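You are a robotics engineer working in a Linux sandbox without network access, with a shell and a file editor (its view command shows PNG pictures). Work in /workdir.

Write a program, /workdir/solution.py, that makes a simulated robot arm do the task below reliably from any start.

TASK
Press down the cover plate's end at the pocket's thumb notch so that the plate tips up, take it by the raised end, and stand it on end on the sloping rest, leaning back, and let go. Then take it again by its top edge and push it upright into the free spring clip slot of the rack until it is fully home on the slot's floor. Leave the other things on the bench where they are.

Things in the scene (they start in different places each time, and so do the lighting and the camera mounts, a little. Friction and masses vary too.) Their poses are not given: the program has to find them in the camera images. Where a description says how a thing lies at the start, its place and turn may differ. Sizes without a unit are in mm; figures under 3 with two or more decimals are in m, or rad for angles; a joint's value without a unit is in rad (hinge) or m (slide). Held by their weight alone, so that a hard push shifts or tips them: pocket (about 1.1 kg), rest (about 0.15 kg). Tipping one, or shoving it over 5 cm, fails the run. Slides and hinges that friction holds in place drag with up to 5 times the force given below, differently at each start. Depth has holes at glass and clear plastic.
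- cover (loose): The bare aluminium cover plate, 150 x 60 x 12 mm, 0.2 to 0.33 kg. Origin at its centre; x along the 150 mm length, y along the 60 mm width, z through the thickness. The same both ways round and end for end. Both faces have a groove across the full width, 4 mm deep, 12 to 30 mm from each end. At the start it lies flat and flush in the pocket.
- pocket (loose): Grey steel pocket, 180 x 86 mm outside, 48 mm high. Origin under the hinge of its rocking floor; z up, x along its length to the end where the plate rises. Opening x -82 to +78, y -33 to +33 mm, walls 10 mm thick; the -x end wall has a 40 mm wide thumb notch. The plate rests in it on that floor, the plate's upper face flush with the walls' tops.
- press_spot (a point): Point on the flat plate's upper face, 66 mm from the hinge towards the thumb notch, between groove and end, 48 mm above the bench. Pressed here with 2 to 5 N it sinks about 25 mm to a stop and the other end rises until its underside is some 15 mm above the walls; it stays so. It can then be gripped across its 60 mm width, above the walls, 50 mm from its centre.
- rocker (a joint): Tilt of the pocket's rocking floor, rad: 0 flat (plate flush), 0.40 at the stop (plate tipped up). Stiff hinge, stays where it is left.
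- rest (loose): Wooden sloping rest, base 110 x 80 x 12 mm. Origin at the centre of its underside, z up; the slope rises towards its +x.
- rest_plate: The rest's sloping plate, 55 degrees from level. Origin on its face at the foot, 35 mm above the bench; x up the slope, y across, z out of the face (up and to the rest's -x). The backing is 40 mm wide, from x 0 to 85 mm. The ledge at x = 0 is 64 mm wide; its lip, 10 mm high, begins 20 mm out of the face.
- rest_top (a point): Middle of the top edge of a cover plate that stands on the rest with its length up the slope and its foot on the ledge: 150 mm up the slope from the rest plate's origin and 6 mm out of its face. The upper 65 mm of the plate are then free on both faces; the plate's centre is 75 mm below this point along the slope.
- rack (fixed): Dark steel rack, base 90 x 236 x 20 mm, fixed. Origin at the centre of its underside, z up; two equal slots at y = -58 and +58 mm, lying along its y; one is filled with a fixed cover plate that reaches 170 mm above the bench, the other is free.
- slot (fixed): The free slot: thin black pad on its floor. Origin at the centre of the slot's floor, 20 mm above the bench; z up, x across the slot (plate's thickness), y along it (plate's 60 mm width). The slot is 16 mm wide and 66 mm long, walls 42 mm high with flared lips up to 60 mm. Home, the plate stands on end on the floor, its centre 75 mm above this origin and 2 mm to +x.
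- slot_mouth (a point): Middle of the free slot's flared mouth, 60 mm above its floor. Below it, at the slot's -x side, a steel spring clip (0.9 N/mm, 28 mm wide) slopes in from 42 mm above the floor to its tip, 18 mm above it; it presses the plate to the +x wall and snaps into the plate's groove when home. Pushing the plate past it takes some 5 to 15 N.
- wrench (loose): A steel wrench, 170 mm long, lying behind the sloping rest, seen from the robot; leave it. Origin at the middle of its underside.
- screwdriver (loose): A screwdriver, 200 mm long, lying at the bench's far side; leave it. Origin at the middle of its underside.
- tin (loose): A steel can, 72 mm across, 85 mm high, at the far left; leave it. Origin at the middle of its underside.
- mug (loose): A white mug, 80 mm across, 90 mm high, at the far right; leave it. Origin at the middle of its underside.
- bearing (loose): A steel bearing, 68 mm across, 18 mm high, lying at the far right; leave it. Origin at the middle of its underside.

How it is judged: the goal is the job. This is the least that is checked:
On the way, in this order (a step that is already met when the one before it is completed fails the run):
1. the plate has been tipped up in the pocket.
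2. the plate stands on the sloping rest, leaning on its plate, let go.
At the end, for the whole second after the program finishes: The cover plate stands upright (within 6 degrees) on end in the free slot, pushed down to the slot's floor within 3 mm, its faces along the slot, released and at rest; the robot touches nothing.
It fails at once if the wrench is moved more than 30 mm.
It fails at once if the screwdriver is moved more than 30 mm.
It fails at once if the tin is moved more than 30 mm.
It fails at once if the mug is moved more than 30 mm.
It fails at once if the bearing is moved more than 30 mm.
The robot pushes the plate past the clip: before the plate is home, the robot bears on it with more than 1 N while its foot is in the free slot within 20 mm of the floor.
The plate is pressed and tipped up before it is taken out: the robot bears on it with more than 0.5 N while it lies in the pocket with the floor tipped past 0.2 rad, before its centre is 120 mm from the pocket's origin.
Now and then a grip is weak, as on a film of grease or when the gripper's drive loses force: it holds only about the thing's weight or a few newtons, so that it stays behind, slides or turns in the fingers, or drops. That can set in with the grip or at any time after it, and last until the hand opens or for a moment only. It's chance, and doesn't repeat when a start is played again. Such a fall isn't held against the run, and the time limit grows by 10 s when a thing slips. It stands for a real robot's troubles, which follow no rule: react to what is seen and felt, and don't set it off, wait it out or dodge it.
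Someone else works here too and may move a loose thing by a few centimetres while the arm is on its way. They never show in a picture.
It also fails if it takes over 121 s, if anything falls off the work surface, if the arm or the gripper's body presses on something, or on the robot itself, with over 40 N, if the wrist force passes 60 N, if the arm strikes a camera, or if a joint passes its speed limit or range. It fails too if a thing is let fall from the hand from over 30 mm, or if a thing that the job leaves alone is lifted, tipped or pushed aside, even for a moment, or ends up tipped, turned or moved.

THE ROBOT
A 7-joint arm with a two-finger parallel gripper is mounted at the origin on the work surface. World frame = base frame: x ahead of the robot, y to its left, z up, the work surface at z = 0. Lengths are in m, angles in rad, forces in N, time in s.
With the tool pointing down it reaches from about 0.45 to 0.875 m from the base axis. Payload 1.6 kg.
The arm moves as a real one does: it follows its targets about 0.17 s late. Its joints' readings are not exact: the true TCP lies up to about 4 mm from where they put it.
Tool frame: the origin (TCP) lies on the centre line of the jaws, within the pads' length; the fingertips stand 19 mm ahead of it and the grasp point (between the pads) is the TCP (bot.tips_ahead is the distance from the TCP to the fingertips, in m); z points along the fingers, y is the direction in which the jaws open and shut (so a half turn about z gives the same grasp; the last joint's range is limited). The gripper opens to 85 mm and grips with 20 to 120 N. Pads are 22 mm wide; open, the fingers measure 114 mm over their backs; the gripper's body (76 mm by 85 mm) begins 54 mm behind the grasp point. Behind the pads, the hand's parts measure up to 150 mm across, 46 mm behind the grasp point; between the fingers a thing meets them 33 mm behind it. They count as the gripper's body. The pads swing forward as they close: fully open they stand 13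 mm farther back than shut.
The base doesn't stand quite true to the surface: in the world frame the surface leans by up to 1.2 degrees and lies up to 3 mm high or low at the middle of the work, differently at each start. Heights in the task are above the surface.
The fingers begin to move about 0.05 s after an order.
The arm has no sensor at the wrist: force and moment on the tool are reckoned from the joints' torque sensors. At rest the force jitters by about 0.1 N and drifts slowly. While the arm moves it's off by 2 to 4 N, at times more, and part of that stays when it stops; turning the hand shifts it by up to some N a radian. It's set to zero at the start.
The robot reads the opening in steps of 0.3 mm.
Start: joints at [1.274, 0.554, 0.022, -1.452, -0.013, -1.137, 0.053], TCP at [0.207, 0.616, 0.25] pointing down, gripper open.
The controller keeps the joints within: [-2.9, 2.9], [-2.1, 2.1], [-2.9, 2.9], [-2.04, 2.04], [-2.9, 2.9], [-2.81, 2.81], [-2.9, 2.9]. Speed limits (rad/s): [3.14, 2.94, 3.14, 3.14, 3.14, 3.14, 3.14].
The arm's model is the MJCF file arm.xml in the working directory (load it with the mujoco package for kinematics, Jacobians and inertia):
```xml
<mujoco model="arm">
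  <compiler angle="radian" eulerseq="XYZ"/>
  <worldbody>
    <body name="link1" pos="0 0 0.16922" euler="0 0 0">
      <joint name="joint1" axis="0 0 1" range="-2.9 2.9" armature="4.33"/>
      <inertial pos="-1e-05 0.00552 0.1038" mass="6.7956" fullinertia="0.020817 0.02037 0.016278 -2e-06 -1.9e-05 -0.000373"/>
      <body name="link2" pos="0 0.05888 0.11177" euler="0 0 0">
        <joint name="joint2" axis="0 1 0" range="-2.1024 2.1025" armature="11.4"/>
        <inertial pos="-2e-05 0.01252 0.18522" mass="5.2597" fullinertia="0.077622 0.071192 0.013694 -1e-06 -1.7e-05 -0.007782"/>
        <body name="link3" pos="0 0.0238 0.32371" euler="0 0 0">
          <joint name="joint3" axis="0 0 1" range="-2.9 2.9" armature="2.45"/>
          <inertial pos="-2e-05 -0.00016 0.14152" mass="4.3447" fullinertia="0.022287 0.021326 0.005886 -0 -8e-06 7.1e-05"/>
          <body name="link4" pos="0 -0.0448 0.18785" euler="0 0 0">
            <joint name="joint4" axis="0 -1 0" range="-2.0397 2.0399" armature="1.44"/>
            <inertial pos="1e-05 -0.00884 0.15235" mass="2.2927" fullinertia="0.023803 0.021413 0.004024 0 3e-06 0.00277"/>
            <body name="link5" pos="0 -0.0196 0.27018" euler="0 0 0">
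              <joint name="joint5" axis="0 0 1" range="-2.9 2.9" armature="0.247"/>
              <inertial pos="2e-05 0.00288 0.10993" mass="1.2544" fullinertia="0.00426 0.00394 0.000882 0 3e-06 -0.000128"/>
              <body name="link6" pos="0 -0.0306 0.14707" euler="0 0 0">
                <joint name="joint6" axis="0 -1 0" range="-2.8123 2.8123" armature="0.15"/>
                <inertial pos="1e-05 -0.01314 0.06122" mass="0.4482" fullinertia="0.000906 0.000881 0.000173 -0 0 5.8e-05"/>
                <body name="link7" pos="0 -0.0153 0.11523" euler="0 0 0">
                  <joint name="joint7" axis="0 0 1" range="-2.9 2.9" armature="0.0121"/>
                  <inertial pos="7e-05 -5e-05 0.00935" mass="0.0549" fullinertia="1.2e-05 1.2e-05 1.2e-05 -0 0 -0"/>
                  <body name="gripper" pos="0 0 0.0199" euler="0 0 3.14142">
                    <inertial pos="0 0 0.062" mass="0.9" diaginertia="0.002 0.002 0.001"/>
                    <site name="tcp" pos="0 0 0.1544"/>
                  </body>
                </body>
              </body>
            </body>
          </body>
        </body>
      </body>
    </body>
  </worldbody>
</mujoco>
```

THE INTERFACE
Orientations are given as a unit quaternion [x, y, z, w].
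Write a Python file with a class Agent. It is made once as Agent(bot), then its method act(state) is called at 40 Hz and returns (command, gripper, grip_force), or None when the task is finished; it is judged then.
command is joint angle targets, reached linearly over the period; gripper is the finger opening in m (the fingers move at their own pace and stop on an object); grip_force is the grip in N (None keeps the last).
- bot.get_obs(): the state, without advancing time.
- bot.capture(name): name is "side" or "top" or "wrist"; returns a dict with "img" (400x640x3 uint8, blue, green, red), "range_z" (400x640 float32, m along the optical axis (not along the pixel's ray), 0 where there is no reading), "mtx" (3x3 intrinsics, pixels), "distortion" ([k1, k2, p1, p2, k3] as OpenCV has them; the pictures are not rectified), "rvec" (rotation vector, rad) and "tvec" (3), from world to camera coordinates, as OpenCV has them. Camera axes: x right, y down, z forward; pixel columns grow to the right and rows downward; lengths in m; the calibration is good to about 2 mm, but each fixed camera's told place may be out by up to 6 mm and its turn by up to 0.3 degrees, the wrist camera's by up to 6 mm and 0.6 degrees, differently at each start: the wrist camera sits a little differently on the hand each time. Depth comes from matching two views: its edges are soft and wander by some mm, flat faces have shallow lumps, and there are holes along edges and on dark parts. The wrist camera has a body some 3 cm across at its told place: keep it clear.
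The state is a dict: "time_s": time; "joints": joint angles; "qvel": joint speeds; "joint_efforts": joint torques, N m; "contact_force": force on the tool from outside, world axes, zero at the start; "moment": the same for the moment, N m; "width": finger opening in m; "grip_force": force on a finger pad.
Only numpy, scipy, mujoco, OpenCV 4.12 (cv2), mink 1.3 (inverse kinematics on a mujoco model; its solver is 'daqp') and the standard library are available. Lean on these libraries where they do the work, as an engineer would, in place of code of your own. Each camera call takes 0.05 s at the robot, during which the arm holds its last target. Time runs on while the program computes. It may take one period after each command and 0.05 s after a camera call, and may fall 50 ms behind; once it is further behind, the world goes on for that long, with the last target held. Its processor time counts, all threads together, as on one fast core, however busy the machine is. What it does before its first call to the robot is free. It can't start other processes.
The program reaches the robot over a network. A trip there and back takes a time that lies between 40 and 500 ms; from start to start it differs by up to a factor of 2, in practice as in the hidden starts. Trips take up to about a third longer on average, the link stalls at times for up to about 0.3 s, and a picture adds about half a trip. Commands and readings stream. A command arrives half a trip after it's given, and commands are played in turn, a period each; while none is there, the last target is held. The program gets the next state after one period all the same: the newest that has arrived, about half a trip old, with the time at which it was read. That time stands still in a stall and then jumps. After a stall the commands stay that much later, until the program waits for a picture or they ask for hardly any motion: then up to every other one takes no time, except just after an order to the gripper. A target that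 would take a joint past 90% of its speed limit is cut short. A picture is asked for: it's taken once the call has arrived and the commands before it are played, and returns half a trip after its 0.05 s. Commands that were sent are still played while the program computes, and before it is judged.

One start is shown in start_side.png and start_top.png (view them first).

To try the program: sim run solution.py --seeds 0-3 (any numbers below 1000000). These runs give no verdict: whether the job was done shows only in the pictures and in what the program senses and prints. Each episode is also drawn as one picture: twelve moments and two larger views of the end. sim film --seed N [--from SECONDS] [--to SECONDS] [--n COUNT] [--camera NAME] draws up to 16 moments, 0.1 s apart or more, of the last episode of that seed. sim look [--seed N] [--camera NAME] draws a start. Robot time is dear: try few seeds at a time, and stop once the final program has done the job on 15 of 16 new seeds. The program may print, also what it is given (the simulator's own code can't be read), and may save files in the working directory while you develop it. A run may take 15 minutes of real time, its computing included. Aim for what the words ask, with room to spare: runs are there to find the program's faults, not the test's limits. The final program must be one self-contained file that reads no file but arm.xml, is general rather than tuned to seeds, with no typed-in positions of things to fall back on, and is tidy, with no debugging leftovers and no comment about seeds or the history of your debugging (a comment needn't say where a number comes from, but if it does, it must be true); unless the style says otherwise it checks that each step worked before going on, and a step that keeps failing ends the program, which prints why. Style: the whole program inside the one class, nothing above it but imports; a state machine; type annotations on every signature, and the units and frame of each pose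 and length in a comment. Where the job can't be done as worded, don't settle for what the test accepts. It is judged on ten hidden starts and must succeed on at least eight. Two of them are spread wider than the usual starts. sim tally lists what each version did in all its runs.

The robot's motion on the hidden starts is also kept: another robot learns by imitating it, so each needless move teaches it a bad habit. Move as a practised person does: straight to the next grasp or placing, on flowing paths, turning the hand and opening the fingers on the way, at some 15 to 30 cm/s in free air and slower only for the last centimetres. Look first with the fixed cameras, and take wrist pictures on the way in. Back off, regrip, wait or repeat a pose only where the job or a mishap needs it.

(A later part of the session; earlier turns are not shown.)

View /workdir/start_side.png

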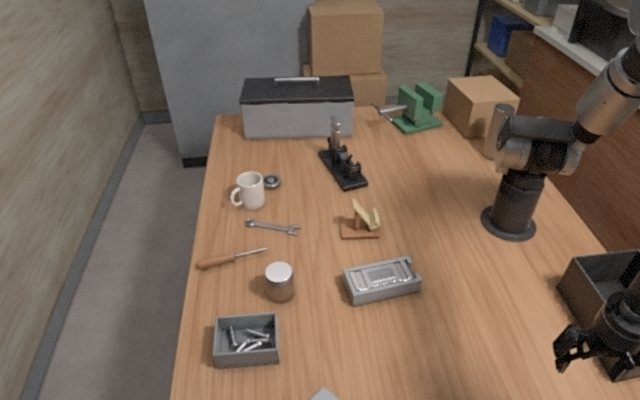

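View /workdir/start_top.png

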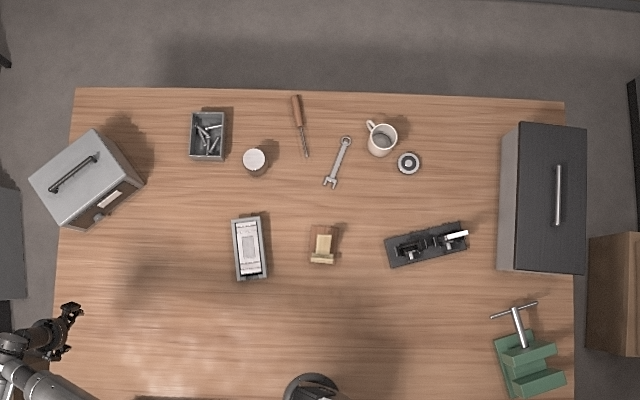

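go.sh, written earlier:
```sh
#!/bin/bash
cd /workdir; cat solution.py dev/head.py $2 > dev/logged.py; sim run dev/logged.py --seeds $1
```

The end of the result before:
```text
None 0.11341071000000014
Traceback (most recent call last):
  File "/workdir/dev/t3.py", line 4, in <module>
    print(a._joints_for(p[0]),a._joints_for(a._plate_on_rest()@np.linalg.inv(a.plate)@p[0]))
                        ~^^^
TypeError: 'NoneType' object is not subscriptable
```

```bash
cd /workdir; cat > dev/t4.py <<'E'
from sc import *
from itertools import product
np.set_printoptions(precision=3)
L,V=load(90163);k=len(V)-1;a=restore(V,k);a._seek_plate();relief=a._relief(.003);hand=a._hand_points(.03);print(a.plate)
for end,face,side,lean in product((0,np.pi),(0,np.pi),(-1,1),np.radians(np.arange(-75,76,15))):
    p=a.plate@a._pose(yaw=end,roll=face);g=a._pinch(lean,side,.011*np.sign(lean));T=(p@g,a._plate_on_rest()@g)
    h=[a._headroom(relief,t,hand)*1e3 for t in T]
    if h[0]>-10: print(round(end),round(face),side,round(np.degrees(lean)),np.array(h),[round(a._strain(t),2) for t in T],T[0][:3,2])
E
python dev/t4.py; sed -i '4d' dev/t3.py; python dev/t3.py
```

```text
[[-0.159 -0.588 -0.793  0.514]
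 [ 0.947  0.138 -0.291 -0.135]
 [ 0.281 -0.797  0.535  0.048]
 [ 0.     0.     0.     1.   ]]
None 0.10324191000000038
98875 [('regrip', [-3.1, -0.7])]
6945 [('regrip', [-6.4, -0.6])]
99946 [('regrip', [-5.0, -0.7]), ('insert', [-5.7, 1.2]), ('check', [-6.0, 1.9])]
9984 [('regrip', [-1.8, 0.4]), ('insert', [-0.9, -2.7]), ('check', [-0.9, -3.0])]
52281 [('regrip', [-3.1, 1.4])]
```

```bash
cd /workdir; cat >> dev/t4.py <<'E'
print(xyy(a.poses['rest']),xyy(a.poses['rack']))
for end,lean in ((np.pi,45),(np.pi,-45),(0,45),(0,-45),(0,75),(0,-75)):
    p=a.plate@a._pose(yaw=end);g=a._pinch(np.radians(lean),1,.011*np.sign(lean));T=p@g;Q=a._out_of(T,hand);h=Q[:,2]-a._height_at(relief,Q);j=h.argmin();print(end,lean,T[:3,2],T[:3,3],h[j],hand[j],Q[j])
a.view['shot']=V[k]['shot']
im=overlay(a,[('plate',a.plate),('rest',a.poses['rest'])],2)
f=lambda h:cv2.applyColorMap(np.clip((h+.005)/.12*255,0,255).astype(np.uint8),cv2.COLORMAP_TURBO)[::-1,::-1]
cv2.imwrite('pics/a.png',np.vstack([im,cv2.resize(f(relief),(1280,767))]))
E
python dev/t4.py
```

View /workdir/pics/a.png

```text
[[-0.159 -0.588 -0.793  0.514]
 [ 0.947  0.138 -0.291 -0.135]
 [ 0.281 -0.797  0.535  0.048]
 [ 0.     0.     0.     1.   ]]
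[ 0.517 -0.077 -4.425] [  0.624  -0.244 -13.887]
3.141592653589793 45 [-0.528  0.767 -0.365] [ 0.53  -0.188  0.041] -0.058182660389411216 [-0.038  0.043 -0.09 ] [ 0.6   -0.266  0.022]
3.141592653589793 -45 [0.304 0.572 0.762] [ 0.517 -0.185  0.024] -0.24971393611097673 [-0.05  0.05 -0.3 ] [ 0.439 -0.303 -0.25 ]
0 45 [ 0.528 -0.767  0.365] [ 0.499 -0.083  0.054] -0.12017525935866089 [ 0.05  0.05 -0.3 ] [ 0.366  0.133 -0.12 ]
0 -45 [-0.304 -0.572 -0.762] [ 0.512 -0.086  0.072] -0.05449070793648602 [-0.011  0.023  0.018] [ 0.531 -0.098  0.05 ]
0 75 [ 0.609 -0.378  0.697] [ 0.499 -0.083  0.054] -0.2055708589402617 [ 0.05  0.05 -0.3 ] [ 0.356  0.002 -0.206]
0 -75 [-0.527 -0.112 -0.842] [ 0.512 -0.086  0.072] -0.05743043343923038 [-0.007  0.03   0.01 ] [ 0.533 -0.085  0.047]
```

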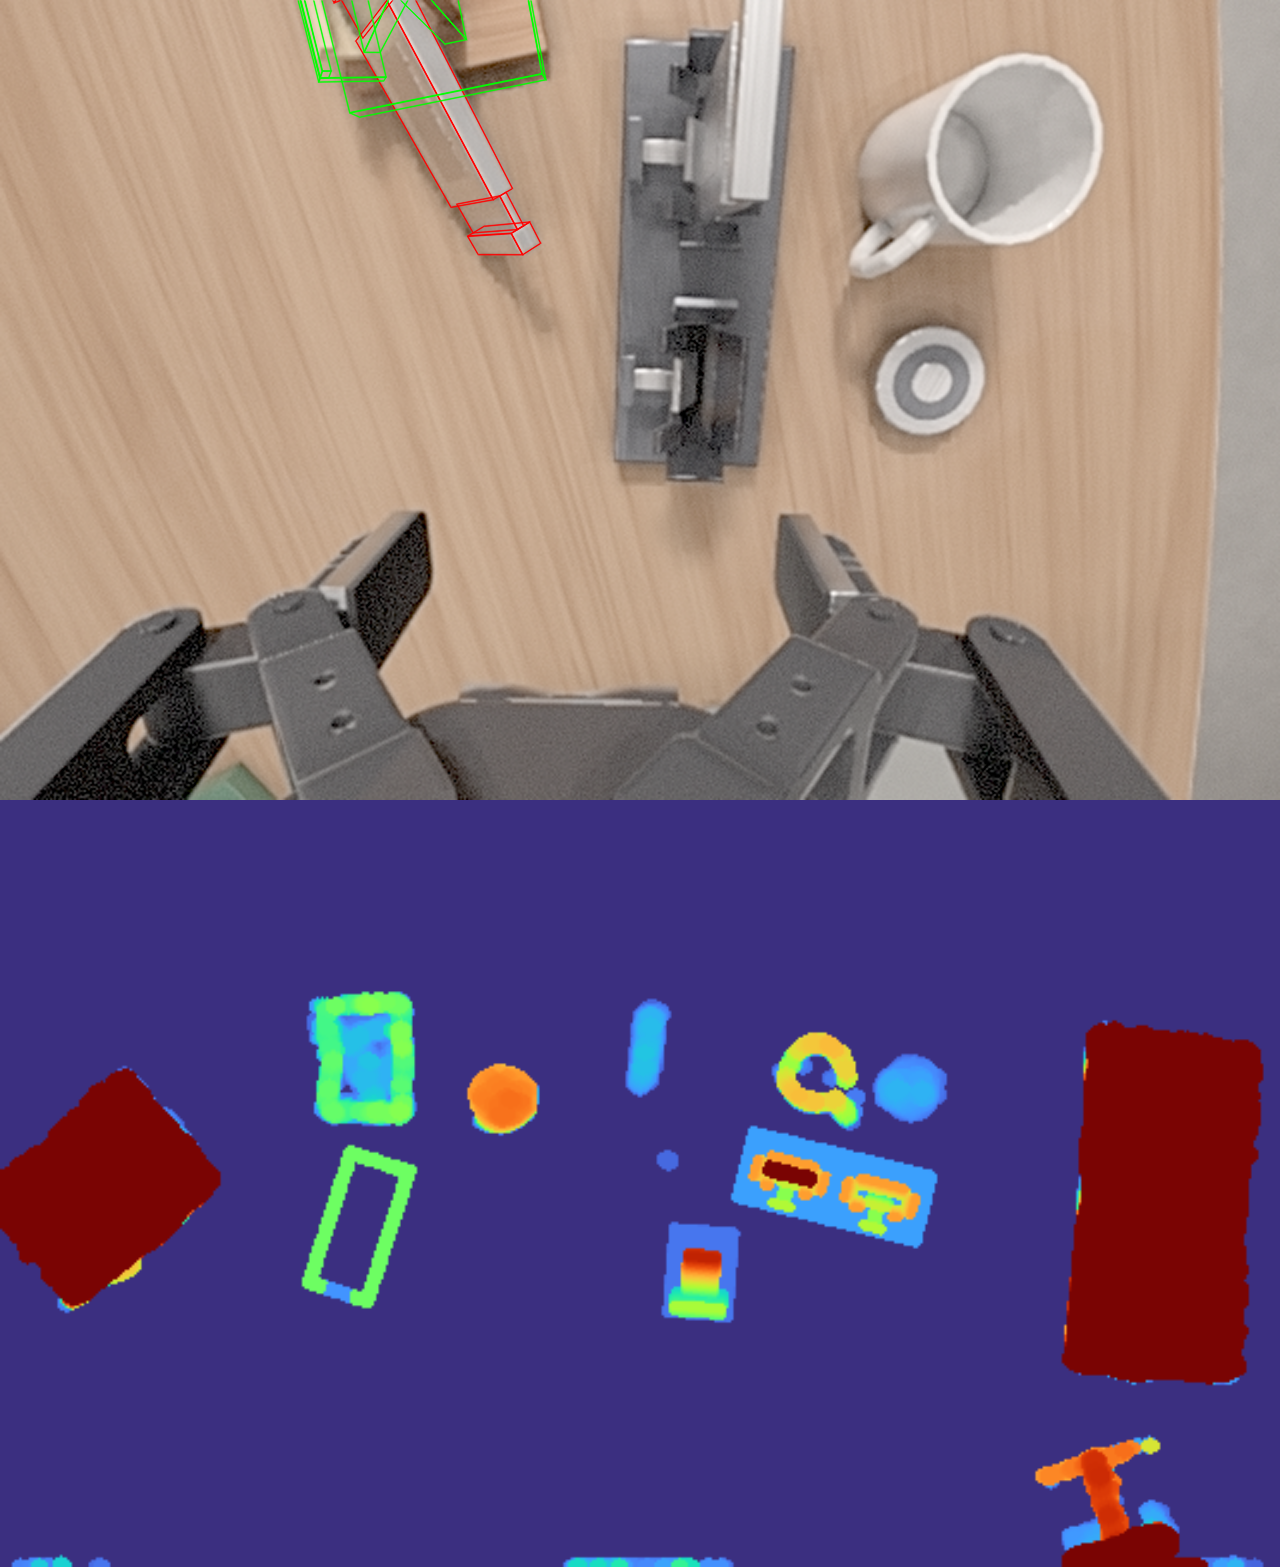

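```bash
cd /workdir; cat > /tmp/e.py <<'E'
from ed import *
between("    def _pinch_options","    def _plan_first_grip",'''    def _pinch_options(self, relief: NDArray, opening: float) -> list[tuple[float, NDArray, NDArray]]:
        """The same for pinches at a corner, which suit a plate that has come to lie on an edge.

        A pinch may come in askew to the faces: the closing jaws then right the plate."""
        hand = self._hand_points(opening)
        plates = [self.plate @ self._pose(yaw=end, roll=face) for end, face in product((0.0, np.pi), repeat=2)]
        skews = [(abs(skew), self._pose(roll=skew)) for skew in np.radians([0, -16, 16, -32, 32])]
        options = []
        for side, lean in product((-1, 1), np.radians(np.arange(-90, 91, 15))):
            grip = self._pinch(lean, side, 0.011 * np.sign(lean))
            if self._headroom(relief, self._plate_on_rest() @ grip, hand) > 0.004:
                options += [(0.5 * abs(lean) + 2 * skew + (plate @ grip)[2, 2], plate, grip @ askew)
                            for plate, (skew, askew) in product(plates, skews)
                            if self._headroom(relief, plate @ grip @ askew, hand) > 0.004]
        return options

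''')
edit([("self.THICK, self.THICK + 0.018)","self.THICK, self.AJAR)"),
("                cost += self._strain(plate @ grip) + self._strain(self._plate_on_rest() @ grip)\n","""                placing = self._plate_on_rest() @ np.linalg.inv(self._centred(np.linalg.inv(grip)))
                cost += self._strain(plate @ grip) + self._strain(placing)
"""),
("(0.002, 0.0015, lean)","(0.0035, 0.0015, lean)"),("(0.0005, 0.001))","(0.002, 0.001))"),("(0.016, 0.003, lean)","(0.017, 0.003, lean)")])
E
PYTHONPATH=dev python /tmp/e.py; python dev/t3.py | head -5
cat > dev/f1.py <<'E'
FAULTS={72139:('insert',0.5,.3,.022),90163:('insert',1.0,.3,.022),9984:('stand',1.1,.3,.068),82908:('push',0.9,9,.0125)}
E
dev/go.sh 0,1,2,7 "dev/f1.py dev/fault.py"
```

```text
(array([[-0.159,  0.924, -0.347,  0.53 ],
       [ 0.947,  0.242,  0.213, -0.188],
       [ 0.281, -0.294, -0.914,  0.041],
       [ 0.   ,  0.   ,  0.   ,  1.   ]]), 0.012, 0.042) 0.13990092099999973
98875 [('regrip', [-3.1, -0.7])]
seed 0: ran (33.52 s, 0.62 s of it while the program computed)
  peaks (forces smoothed over 0.04 s; joint_speed as a share of its limit): {'wrist_N': 19.76, 'joint_speed': 0.89}
  printed:
    [0.0] survey
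    ID 9984 shift [ 2.9 -2.6  3.1]
       pocket [601. 159.] -36 miss 0.20
       rest [670.1 -16. ] 19 miss 0.12
       rack [ 441.4 -265.6] 7 miss 0.28
    [0.9] press
       pocket True [-2.1  4.3  0. ] [ 0.   0.  -1.2] sup 92
    [5.9] take
       pocket True [0.4 0.5 0. ] [ 0.   0.  -0.3] sup 147
       plate True [-0.1  0.6  0.4] [-0.1  1.5  0.4] sup 93
    [9.3] stand
       FAULT ('stand', 1.1, 0.3, 0.068) 10.4333
    11.4 s: the plate slipped out of the fingers; going to 'find'
    [11.4] find
       pocket True [1.8 0.6 0. ] [0.  0.  0.3] sup 177
       rest True [ 11.3 -30.8   0. ] [ 0.  0. 13.] sup 86
       seek wrist True [573.8  35.9   6.2] [0.0, -0.0, 1.0]
    [12.7] take
       pocket True [-0.5 -0.5  0. ] [0.  0.  0.1] sup 137
       rest True [-0.8  1.5  0. ] [ 0.  0. -0.] sup 131
       plate True [-0.5 -0.4 -0. ] [-0.2  0.1  0.5] sup 98
    [16.4] stand
       held True [-0.4  0.  -1.4] [-0.  -0.4  0. ] sup 60 w 57.2
       rest True [ 1.3 -0.9  0. ] [0.  0.  0.6] sup 74
    [20.6] regrip
       rest True [-3.6  0.7  0. ] [ 0.   0.  -0.1] sup 86
       plate True [-0.3 -1.3  1.1] [ 0.1  0.8 -0.2] sup 19
    [24.8] insert
       turn [-5.2  1.1  0. ]
       held True [ 0.2 -0.  -0. ] [0.  0.  0.1] sup 18 w 11.4
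       rack True [ 2.9 -0.3  0. ] [0.  0.  0.6] sup 198
    [27.6] push
    [30.7] check
       rack True [-0.5 -0.3  0. ] [ 0.   0.  -0.1] sup 170
       plate True [0.2 0.6 1.7] [0.8 1.9 0.3] sup 18
    The plate is home in the slot.
       F press:10 take:8 stand:14 find:3 take:4 stand:19 regrip:8 insert:8 push:14 check:3
seed 1: stopped at 46.32 s: the force at the wrist passed 60 N (46.32 s, 1.02 s of it while the program computed)
  peaks (forces smoothed over 0.04 s; joint_speed as a share of its limit): {'wrist_N': 63.31, 'joint_speed': 0.73}
  printed:
    [0.0] survey
    ID 72139 shift [2.1 3.5 2.2]
       pocket [ 551.1 -347.8] 27 miss 0.22
       rest [567.4 112.1] -9 miss 0.12
       rack [549.6 394. ] -4 miss 0.27
    [1.2] press
       pocket True [  1.1 -11.6   0. ] [ 0.   0.  -0.4] sup 126
    [8.9] take
       pocket True [-0.   1.5  0. ] [ 0.  0. -0.] sup 144
       plate True [-0.1 -0.1  0.5] [ 0.2  1.7 -0.3] sup 94
    [12.7] stand
       HALT 13.8833 [-2.7  0.2 -1.1] 0.038324000000000004
    14.3 s: the plate slipped out of the fingers; going to 'find'
    [14.3] find
       pocket True [-1.1 -0.3  0. ] [0. 0. 0.] sup 161
       rest True [ 5.8 -3.5  0. ] [0.  0.  2.5] sup 112
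       seek wrist True [ 546.3 -360.8   39.2] [0.36, 0.0, 0.93]
    [16.8] take
       pocket True [ 1.5 -0.2  0. ] [ 0.  0. -0.] sup 141
       plate True [0.3 1.4 0.5] [0.1 1.9 1.1] sup 94
    [20.9] stand
       held True [-0.6 -0.  -1.7] [-0. -1. -0.] sup 75 w 57.8
       rest True [0.1 0.2 0. ] [ 0.   0.  -0.7] sup 98
    [26.3] regrip
       rest True [-4.6 -0.1  0. ] [ 0.   0.  -1.2] sup 94
       plate True [-1.1 -1.4  1.3] [ 0.7 -0.3 -0.1] sup 18
    [30.7] insert
       FAULT ('insert', 0.5, 0.3, 0.022) 31.2417
       HALT 32.1667 [ 1.8  2.2 -1.4] 0.007436
    32.6 s: the plate slipped out of the fingers; going to 'find'
    [32.6] find
       pocket False [0. 0. 0.] [ 0.  0. -0.] sup 0
       rest True [-2.2  1.1  0. ] [0.  0.  1.8] sup 28
       seek wrist True [593.2 391.   13.3] [0.28, 0.94, 0.17]
    [34.2] take
    34.2 s: there is no room to grip the plate; going to 'find'
    [34.2] find
       pocket False [0. 0. 0.] [ 0.  0. -0.] sup 0
       rest True [0.4 0.1 0. ] [0.  0.  0.1] sup 25
       seek wrist True [560.3 478.6 110.5] [0.01, -1.0, 0.02]
    [35.6] take
       pocket False [0. 0. 0.] [ 0.  0. -0.] sup 0
       rest False [0. 0. 0.] [0. 0. 0.] sup 0
       plate False [ 0.  0. -0.] [-0.  0. -0.] sup -72
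    38.5 s: the plate is not where it was expected; going to 'find'
    [38.5] find
       pocket False [0. 0. 0.] [ 0.  0. -0.] sup 0
       rest True [-0.6  2.5  0. ] [0.  0.  0.7] sup 43
       seek wrist True [559.  449.6  93.6] [1.0, 0.01, -0.0]
    [41.0] take
       pocket False [0. 0. 0.] [ 0.  0. -0.] sup 0
       rest False [-0.  0.  0.] [0. 0. 0.] sup 0
       plate True [ 2.9 -1.2  3.7] [0.  3.3 4.4] sup 10
    [45.5] stand
seed 2: ran (40.41 s, 0.79 s of it while the program computed)
  peaks (forces smoothed over 0.04 s; joint_speed as a share of its limit): {'wrist_N': 16.34, 'joint_speed': 0.5}; upsets: ['rest was moved 19 mm at 13.3 s']
  printed:
    [0.0] survey
    ID 90163 shift [ 4.2 -1.3  0.2]
       pocket [583.3 349. ] -19 miss 0.18
       rest [521.8 -72. ] -1 miss 0.11
       rack [ 624.3 -244.1] -14 miss 0.24
    [1.0] press
       pocket True [-7.  -1.4  0. ] [0.  0.  1.1] sup 99
    [5.5] take
       pocket True [-0.3  0.2  0. ] [0.  0.  0.1] sup 144
       plate True [-0.6 -0.4  0.7] [0.5 0.4 0.3] sup 88
    [9.1] stand
       held True [-0.7 -0.  -1.1] [ 0.  -0.8  0. ] sup 71 w 57.8
       rest True [-2.4  3.9  0. ] [ 0.   0.  -3.2] sup 101
    [14.3] regrip
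       rest True [ 0.8 -9.3  0. ] [ 0.   0.  -1.5] sup 93
       plate True [ 2.6 -0.7 -2.3] [-0.8  2.6 -0.9] sup 18
    [18.4] insert
       FAULT ('insert', 1.0, 0.3, 0.022) 19.425
       turn [ 1.6  1.1 -0. ]
    20.7 s: the plate slipped out of the fingers; going to 'find'
    [20.7] find
       pocket False [0. 0. 0.] [0. 0. 0.] sup 0
       rest False [0. 0. 0.] [ 0.  0. -0.] sup 4
       seek wrist True [ 516.8 -134.6   47.8] [0.29, -0.79, 0.54]
    [22.1] take
       pocket False [0. 0. 0.] [0. 0. 0.] sup 0
       rest True [-0.5  9.   0. ] [0.  0.  1.5] sup 76
       plate True [-0.2 -1.8  2.6] [0.2 0.2 0.4] sup 108
    [26.0] stand
       held True [-0.3  2.2  0. ] [-0.  -0.  -0.5] sup 15 w 10.3
       rest False [0. 0. 0.] [ 0.  0. -0.] sup -11
       held True [ 0.1 -0.1  0. ] [0.  0.  0.1] sup 14 w 10.3
       rest False [0. 0. 0.] [ 0.  0. -0.] sup 0
    30.1 s: the held plate or the rest is not to be seen; going to 'stand'
    [30.1] stand
       held True [-0.1  0.  -0. ] [ 0.   0.  -0.1] sup 15 w 10.3
       rest False [0. 0. 0.] [ 0.  0. -0.] sup -8
       held True [ 0.1 -0.  -0. ] [ 0.  -0.   0.1] sup 15 w 10.3
       rest False [0. 0. 0.] [ 0.  0. -0.] sup 0
    33.0 s: the held plate or the rest is not to be seen; going to 'stand'
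    [33.0] stand
       held True [-0.1  0.   0. ] [-0. -0.  0.] sup 15 w 10.3
       rest False [0. 0. 0.] [ 0.  0. -0.] sup -8
       held True [ 0.1 -0.1 -0. ] [ 0.  0. -0.] sup 14 w 10.3
       rest False [0. 0. 0.] [ 0.  0. -0.] sup 0
    36.0 s: the held plate or the rest is not to be seen; going to 'stand'
    [36.0] stand
       held True [-0.  0.  0.] [0. 0. 0.] sup 14 w 10.3
       rest False [0. 0. 0.] [ 0.  0. -0.] sup -8
       held True [-0.1 -0.   0. ] [-0.  0.  0.] sup 14 w 10.3
       rest False [0. 0. 0.] [ 0.  0. -0.] sup 0
    38.9 s: the held plate or the rest is not to be seen; going to 'stand'
    Giving up: 'stand' keeps failing. Last trouble: the held plate or the rest is not to be seen.
       F press:7 take:8 stand:11 regrip:4 insert:10 find:1 take:12 stand:23
seed 7: ran (29.78 s, 0.38 s of it while the program computed)
  peaks (forces smoothed over 0.04 s; joint_speed as a share of its limit): {'wrist_N': 6.41, 'joint_speed': 0.64}
  printed:
    [0.0] survey
    ID 82908 shift [-0.3  1.1  2.9]
       pocket [ 509.9 -367.2] -22 miss 0.21
       rest [ 478.  -104.8] -12 miss 0.11
       rack [481.3 420.7] 11 miss 0.23
    [0.8] press
       pocket True [-1.9  3.5  0. ] [ 0.   0.  -0.6] sup 84
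    [8.0] take
       pocket True [-0.5  0.3  0. ] [0.  0.  0.1] sup 136
       plate True [-0.5 -0.2  0.2] [ 0.1  0.8 -0.1] sup 78
    [11.6] stand
       held True [-1.6  0.  -4.8] [ 0.  -2.9  0. ] sup 6 w 57.8
       rest True [ 0.1 10.6  0. ] [0.  0.  2.4] sup 101
    [16.4] regrip
       rest True [-0.5  0.1  0. ] [0.  0.  0.2] sup 82
       plate True [ 0.9 -1.2 -1.2] [-0.   1.   0.1] sup 27
    [20.2] insert
       turn [ 2.1  4.7 -0. ]
       held True [-0.5  0.3 -0. ] [0.  0.  0.1] sup 18 w 11.4
       rack True [-0.1  1.4  0. ] [ 0.   0.  -0.1] sup 169
    [24.0] push
       FAULT ('push', 0.9, 9, 0.0125) 24.9833
    [27.0] check
       rack True [-0.1 -0.3  0. ] [0.  0.  0.4] sup 161
       plate True [-0.2 -0.3  0.1] [-0.6  1.   0.1] sup 17
    The plate is home in the slot.
       F press:6 take:4 stand:6 regrip:4 insert:7 push:7 check:3
seed 0 drawn, picture: /workdir/pics/film_25_0.png
seed 1 drawn, picture: /workdir/pics/film_25_1.png
seed 2 drawn, picture: /workdir/pics/film_25_2.png
seed 7 drawn, picture: /workdir/pics/film_25_7.png
4 run
```

```bash
cd /workdir; python dev/pl.py 90163 7 8 9 10; cp pics/b.png pics/c.png; python dev/pl.py 72139 7 8 9 10 11 12
```

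View /workdir/pics/b.png

View /workdir/pics/c.png

View /workdir/pics/film_25_1.png

```text
cpu [('press', 0.82), ('press', 0.21), ('take', 0.09), ('take', 0.27), ('stand', 0.2), ('regrip', 0.22), ('find', 0.05), ('take', 1.04), ('take', 0.35), ('stand', 0.25), ('stand', 0.21), ('stand', 0.26), ('stand', 0.23), ('stand', 0.26), ('stand', 0.25), ('stand', 0.28)]
cpu [('press', 0.69), ('press', 0.2), ('take', 0.07), ('take', 0.24), ('take', 0.78), ('take', 0.25), ('stand', 0.22), ('regrip', 0.24), ('find', 0.9), ('take', 0.72), ('find', 0.3), ('take', 0.7), ('take', 0.34)]
```

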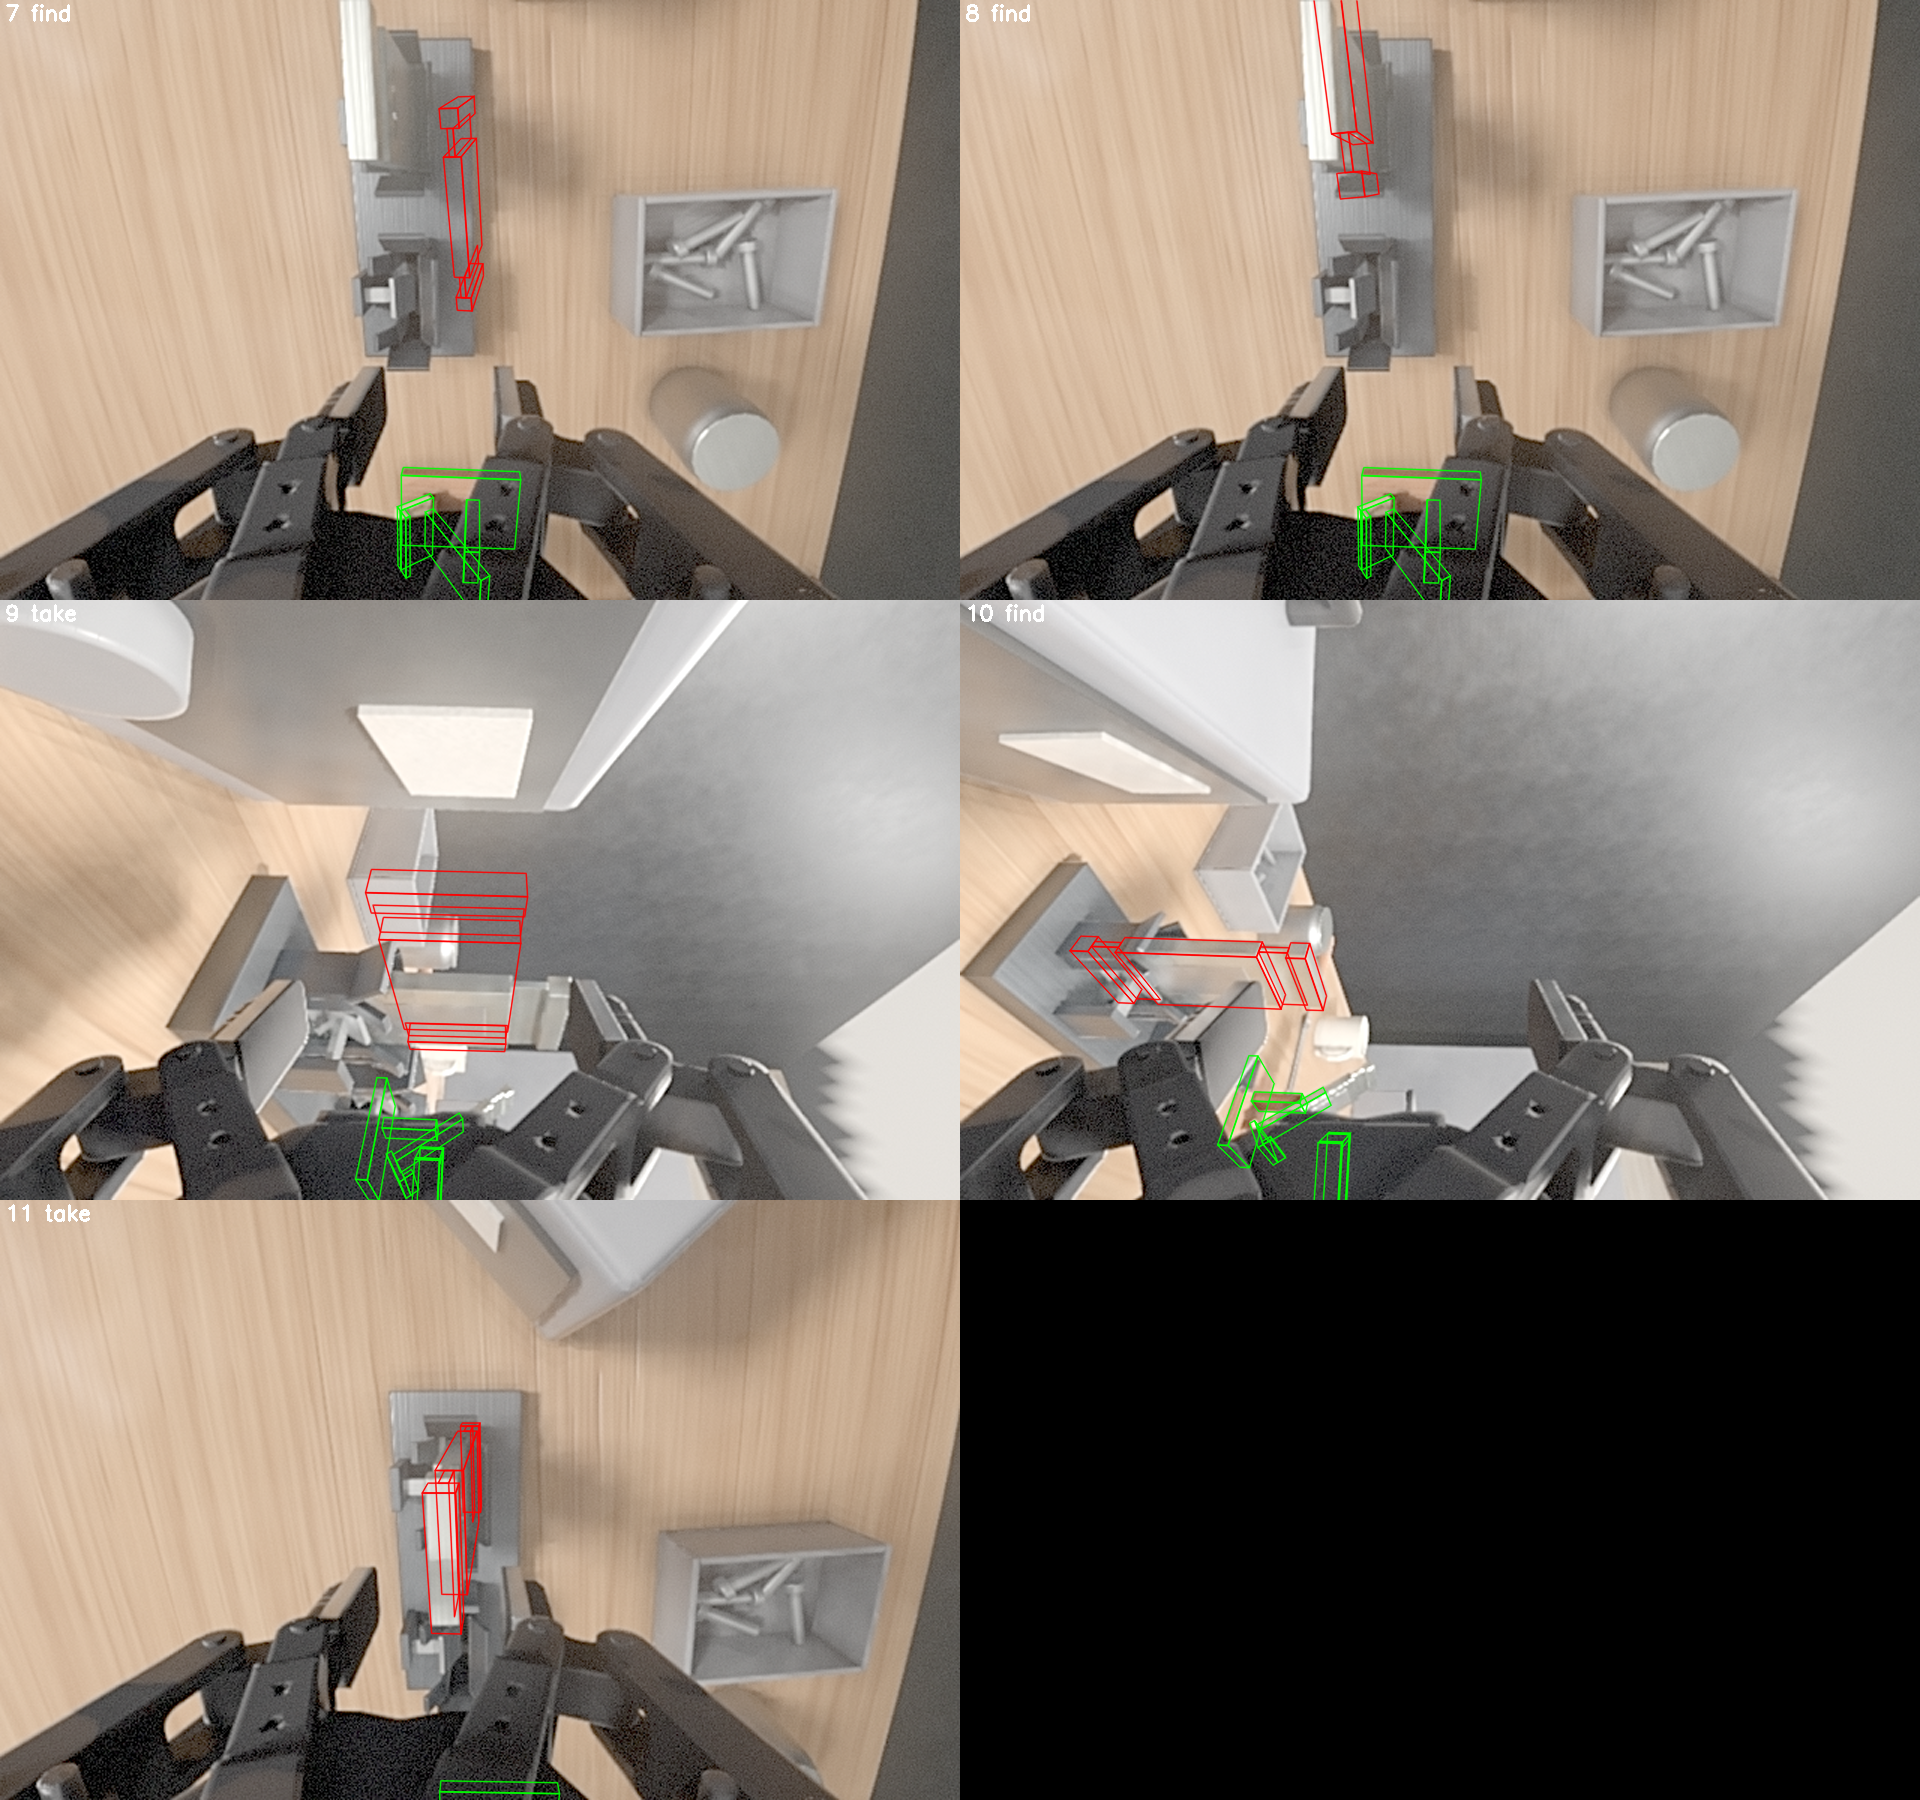

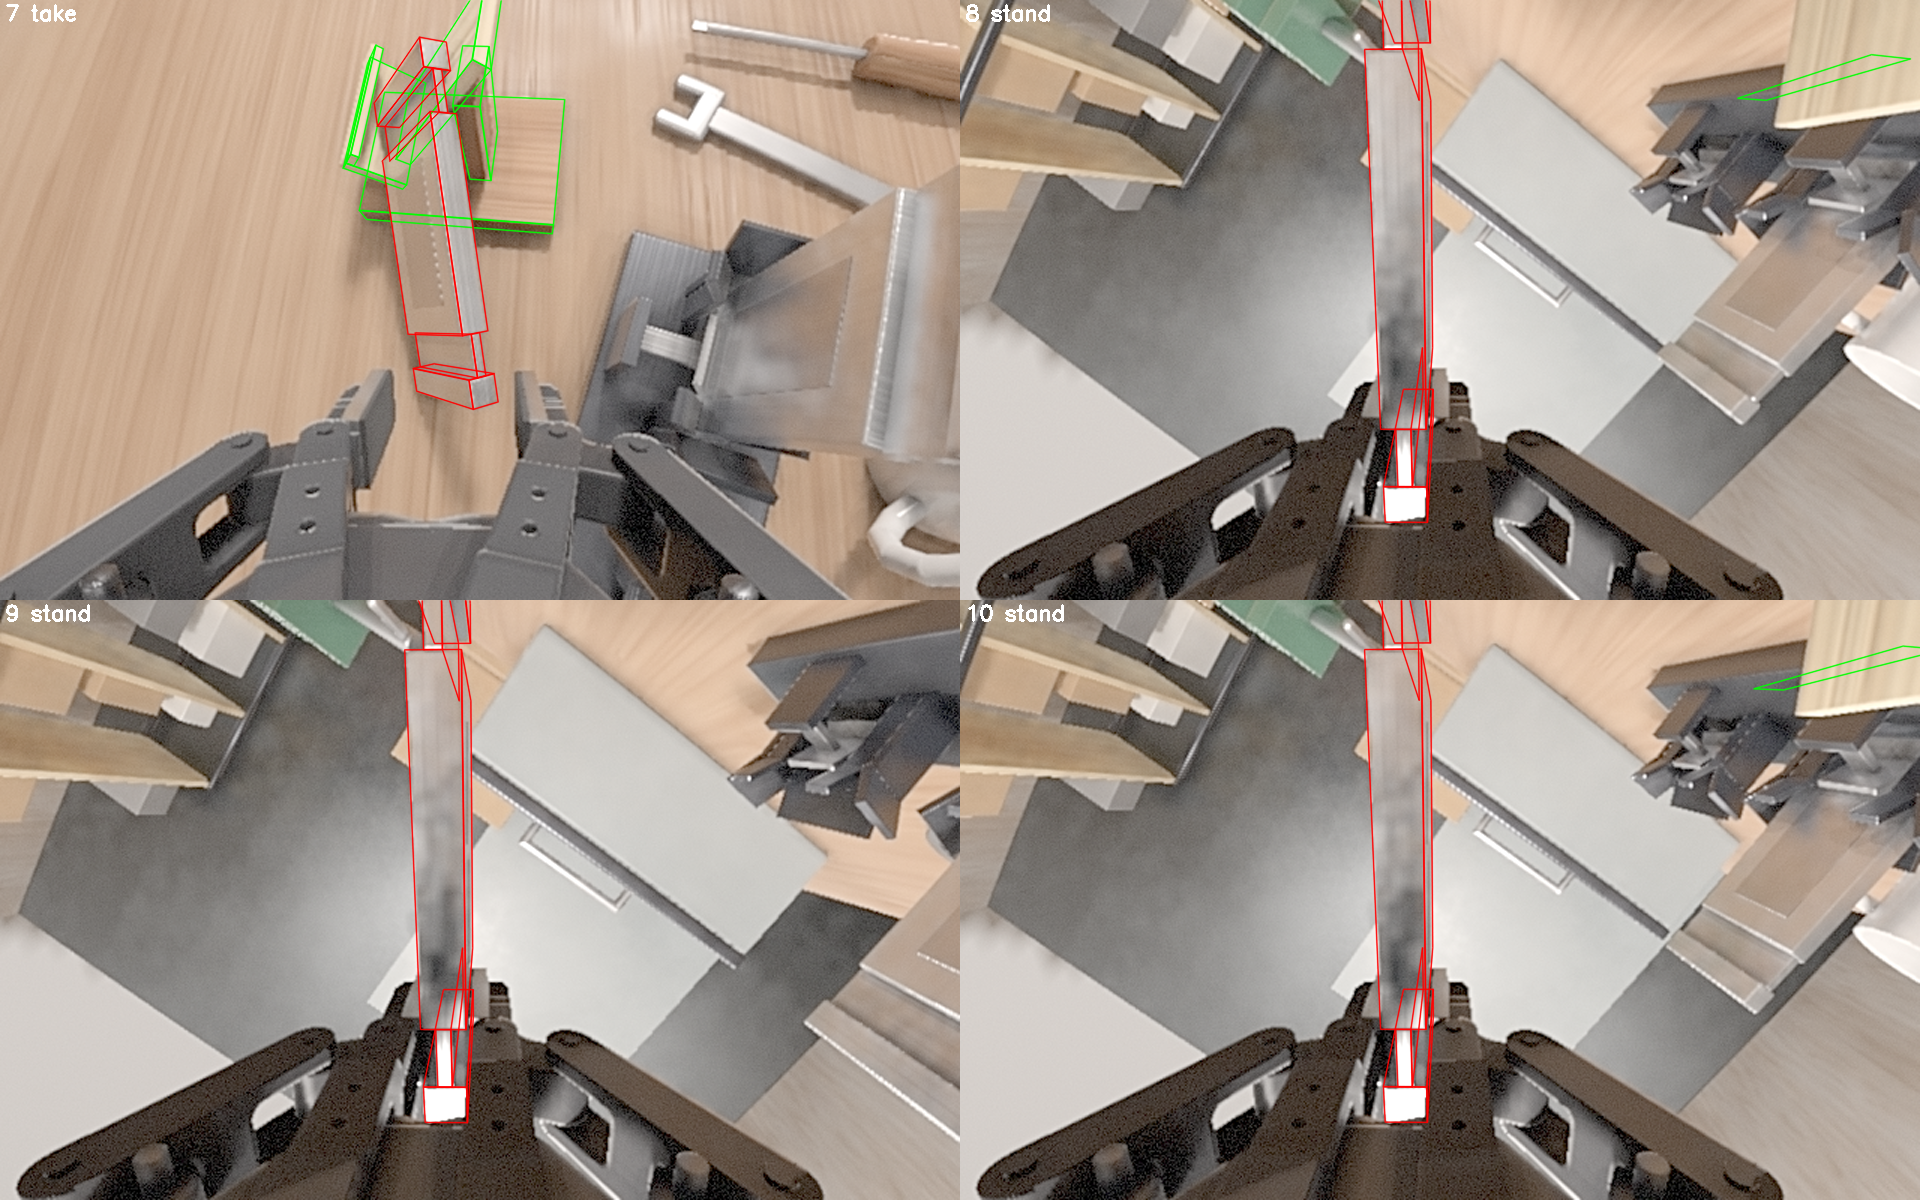

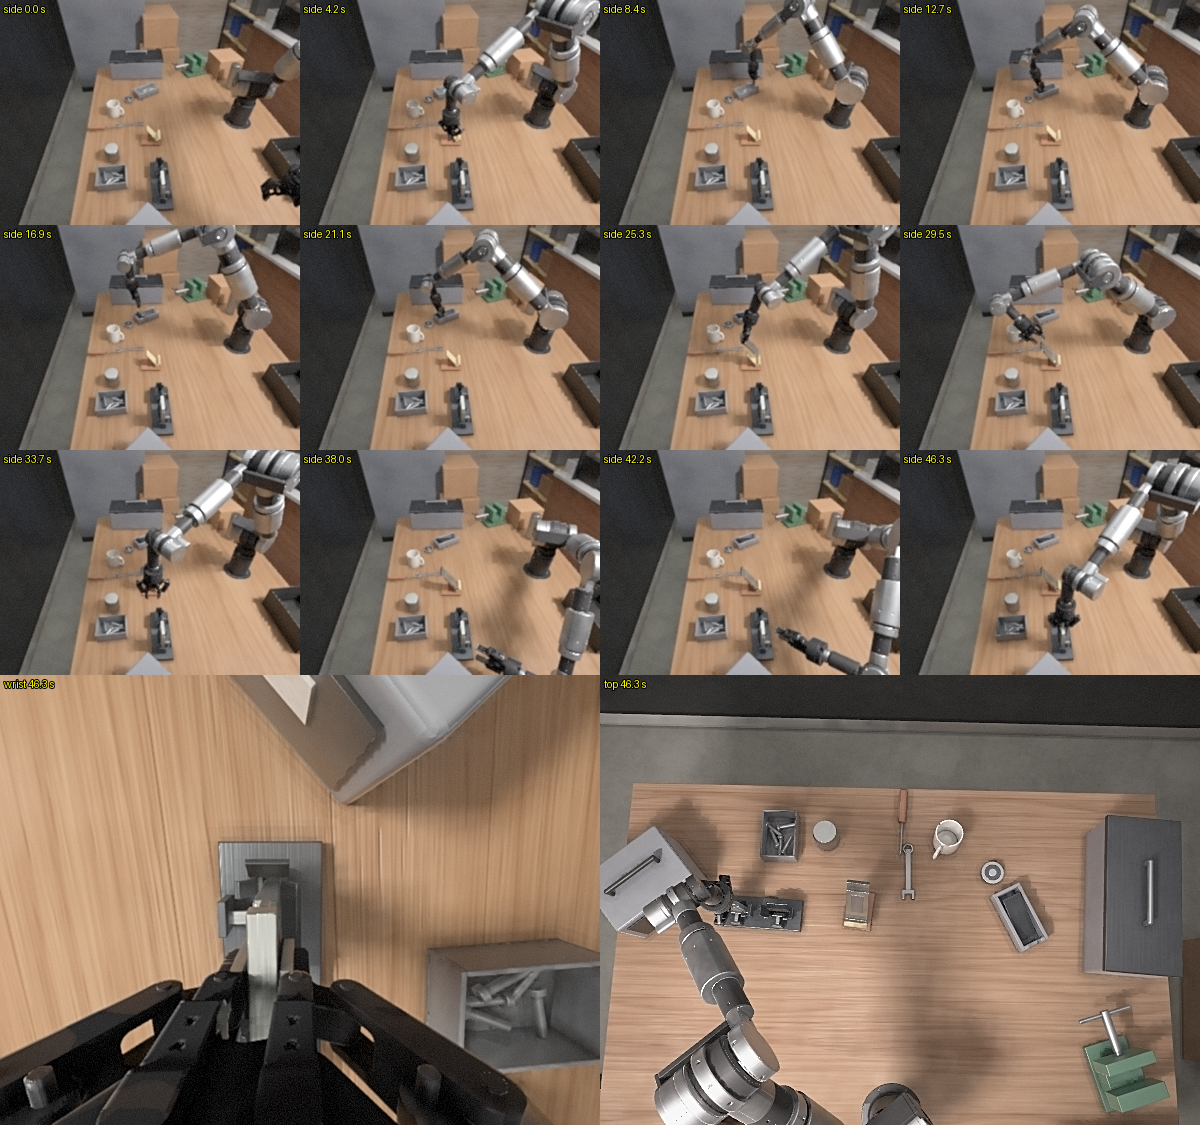

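```bash
cd /workdir; cat > /tmp/e.py <<'E'
from ed import *
between("        yield from self._wait(0.2)\n        for camera in","        if self._is_in_slot():\n            return \"check\"",'''        yield from self._wait(0.2)
        if not any(self._seek_plate(camera) for camera in ("wrist", "top", "side")):
            # The arm may hide it: look straight down on where it was lost, then on the fixtures.
            for place in [self.lost_at] + [self.poses[name][:3, 3] for name in ("rest", "pocket", "rack")]:
                bearing, reach = np.arctan2(place[1], place[0]), np.clip(np.hypot(*place[:2]) - 0.06, 0.45, 0.7)
                lookout = self._pose(yaw=bearing) @ self._pose((reach, 0, 0.30), roll=np.pi)
                yield from self._move(self._transit(lookout), opening=self.OPEN)
                if self._seek_plate("wrist"):
                    break
            else:
                return self._setback("the plate is not to be seen", "find")
''')
between("    def _seek_plate","        # Of its four like poses",'''    def _seek_plate(self, camera: str) -> bool:
        """Takes a picture and searches all of it for the plate, however it lies."""
        self._look(camera)
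        for name in self.poses:
            self._relocate(name)
        points = self._loose_points(self.lost_at * (1, 1, 0), 0.55)
        known = self._height_at(self._grown(self.clutter, 0.021), points)
        fixed = self._within(self._into(self._fixed_plate(), points), (-0.09, -0.045, -0.02), (0.09, 0.045, 0.02))
        points = points[(points[:, 2] < 0.205) & (points[:, 0] > 0.25) & ~fixed
                        & ((known == 0) | (points[:, 2] > known + 0.012))]
        sparse = points[np.unique(np.rint(points / 0.004) @ (1e6, 1e3, 1), return_index=True)[1]]
        # Each with the area (m2) that must be seen: less will do where the plate is to be expected.
        least = 0.0012 if camera == "wrist" else 0.003
        trials = [(self._pocket_guesses(), 0.003), ([self._plate_on_rest()], least), (self._slot_guesses(), least)]
        trials += [(guesses, 0.003) for guesses in self._plate_patches(sparse)]
        support, pose = 0.0, None
        for guesses, needed in trials:
            seen, fitted = self._best_plate(guesses, points, self._fit_plate)
            gaps = self._gaps(self.shapes["plate"], fitted, sparse, self.view["camera"][:3, 3])[0]
            seen = min(seen, np.sum(gaps < self.view["noise"]) * 0.004 ** 2)    # other things' faces don't count
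            if seen > max(support, needed) and self._is_possible(fitted):
                support, pose = seen, fitted
        if pose is None:
            return False
''')
edit([("    def _plate_patches",'''    def _is_possible(self, plate: NDArray) -> bool:
        """False for a pose sunk in the bench or the pocket's floor, whose own faces can pass for a plate."""
        lowest = self._out_of(plate, self.skins["plate"])[:, 2].min()
        return bool(lowest > -1.5 * self.view["noise"] and plate[2, 3] > (0.034 if self._is_in_pocket(plate) else 0.004))

    def _plate_patches'''),
("        self.carrying = self.carrying and self.obs[\"width\"] > 0.7 * self.held_width\n",'''        if self.carrying:
            self.carrying = self.obs["width"] > 0.7 * self.held_width
            self.lost_at = self._tool(self.obs["joints"])[:3, 3]
'''),
("        self.carrying = False\n","        self.carrying = False\n        self.lost_at = np.zeros(3)                  # m, where the plate was last seen or held\n"),
("        self._map_clutter()\n","        self.lost_at = self.plate[:3, 3]\n        self._map_clutter()\n"),
('''        if self.held_width != self.WIDTH:
            return self._shifted(self._holding(self._plate_on_rest()), self.poses["rest"][:3, :3] @ (-0.04, aside, 0.09))
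''',''),
('''        self._relocate("pocket")
        if not in_pocket:
            self._relocate("rest")
        if not self._refine_plate(self._pocket_guesses() if in_pocket else [self.plate]):''','''        for name in ["pocket"] if in_pocket else self.poses:
            self._relocate(name)
        guesses = self._pocket_guesses() if in_pocket else self._around(self.plate, 0.02, 0.004, 0.1, 3)
        if not self._refine_plate(guesses):'''),
("self._loose_points(guesses[0][:3, 3], 0.11)","self._loose_points(guesses[0][:3, 3], 0.125)"),
('''        lean = float(np.clip(self._pitch(self._tool() @ self.held) - self.SLOPE, 0.02, 0.37))
        route = [(self._holding(self._plate_on_rest(0.050, 0.012, lean)), self.FREE),
''','''        lean = float(np.clip(self._pitch(self._tool() @ self.held) - self.SLOPE, 0.02, 0.37))
        if self.held_width != self.WIDTH:   # pinched, it has first to be turned the right way
            lean = 0.02
            yield from self._move(self._transit(self._shifted(self._holding(self._plate_on_rest()), (0, 0, 0.09))))
            if self._lost():
                return self._setback("the plate slipped out of the fingers", "find")
        route = [(self._holding(self._plate_on_rest(0.050, 0.012, lean)), self.FREE),
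'''),
("for cost, plate, grip in source(relief, opening)]","for cost, plate, grip in source(relief, opening) if (plate @ grip)[2, 2] < -0.45]"),
("body = product((-0.038, 0, 0.038),","body = product(np.linspace(-0.038, 0.038, 5),"),
("wrist = product((-0.05, 0.05), (0.05,), (-0.18, -0.24, -0.30))","wrist = product(np.linspace(-0.06, 0.06, 5), (0, 0.03, 0.06), np.arange(-0.18, -0.35, -0.025))"),
('''            step = self.arm.q - before
            yield
''','''            parts = int(np.abs(self.arm.q - before).max() / (self.JOINT_SPEED * self.PERIOD)) + 1
            step = (self.arm.q - before) / parts
            for part in range(1, parts + 1):
                self.arm.update(before + part * step)
                yield
'''),
("    OPEN, AJAR =","    JOINT_SPEED = 2.3                   # rad/s, the most that is asked of a joint\n    OPEN, AJAR ="),
("        self.plate = pose @ np.diag([flip_x, flip_x * flip_z, flip_z, 1])\n","        self.plate = pose @ np.diag([flip_x, flip_x * flip_z, flip_z, 1])\n        self.lost_at = self.plate[:3, 3]\n"),
])
edit([("def _seek_plate(s):\n        r=super()._seek_plate();","def _seek_plate(s,c):\n        r=super()._seek_plate(c);")],'/workdir/dev/head.py')
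E
PYTHONPATH=dev python /tmp/e.py
cat > dev/t5.py <<'E'
from sc import *
for i in (72139,90163,9984):
  L,V=load(i)
  for k,v in enumerate(V):
    if k==0 or v['state'] in('stand','insert'):continue
    a=restore(V,k);a.lost_at=v['tool'][:3,3];t=time.process_time();r=a._seek_plate(v['name']);print(i,k,v['state'],r,(a.plate[:3,3]*1e3).round() if r else '',r and(a._is_in_pocket(a.plate),a._is_on_rest(),a._is_in_slot()),round(time.process_time()-t,2))
E
OMP_NUM_THREADS=1 python dev/t5.py
```

```text
72139 1 press True [ 557. -357.   42.] (True, False, False) 0.63
72139 2 take True [ 547. -361.   39.] (True, False, False) 0.66
72139 3 find True [ 545. -359.   39.] (True, False, False) 0.76
72139 4 take True [ 547. -359.   39.] (True, False, False) 0.66
72139 6 regrip True [576. 105. 101.] (False, True, False) 0.52
72139 7 find False  False 0.48
72139 8 find False  False 0.61
72139 9 take False  False 0.39
72139 10 find True [577. 111. 101.] (False, True, False) 0.56
72139 11 take False  False 0.46
90163 1 press True [576. 350.  42.] (True, False, False) 0.51
90163 2 take True [566. 355.  39.] (True, False, False) 0.55
90163 4 regrip True [531. -70. 101.] (False, True, False) 0.54
90163 6 find True [ 517. -135.   48.] (False, False, False) 0.58
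90163 7 take True [ 514. -135.   48.] (False, False, False) 0.61
9984 1 press True [602. 164.  42.] (True, False, False) 0.59
9984 2 take True [595. 171.  39.] (True, False, False) 0.48
9984 4 find True [573.  38.   6.] (False, False, False) 0.67
9984 5 take True [573.  36.   6.] (False, False, False) 0.51
9984 7 regrip True [699. -37. 100.] (False, True, False) 0.56
9984 9 check True [ 439. -207.   95.] (False, False, True) 0.51
```

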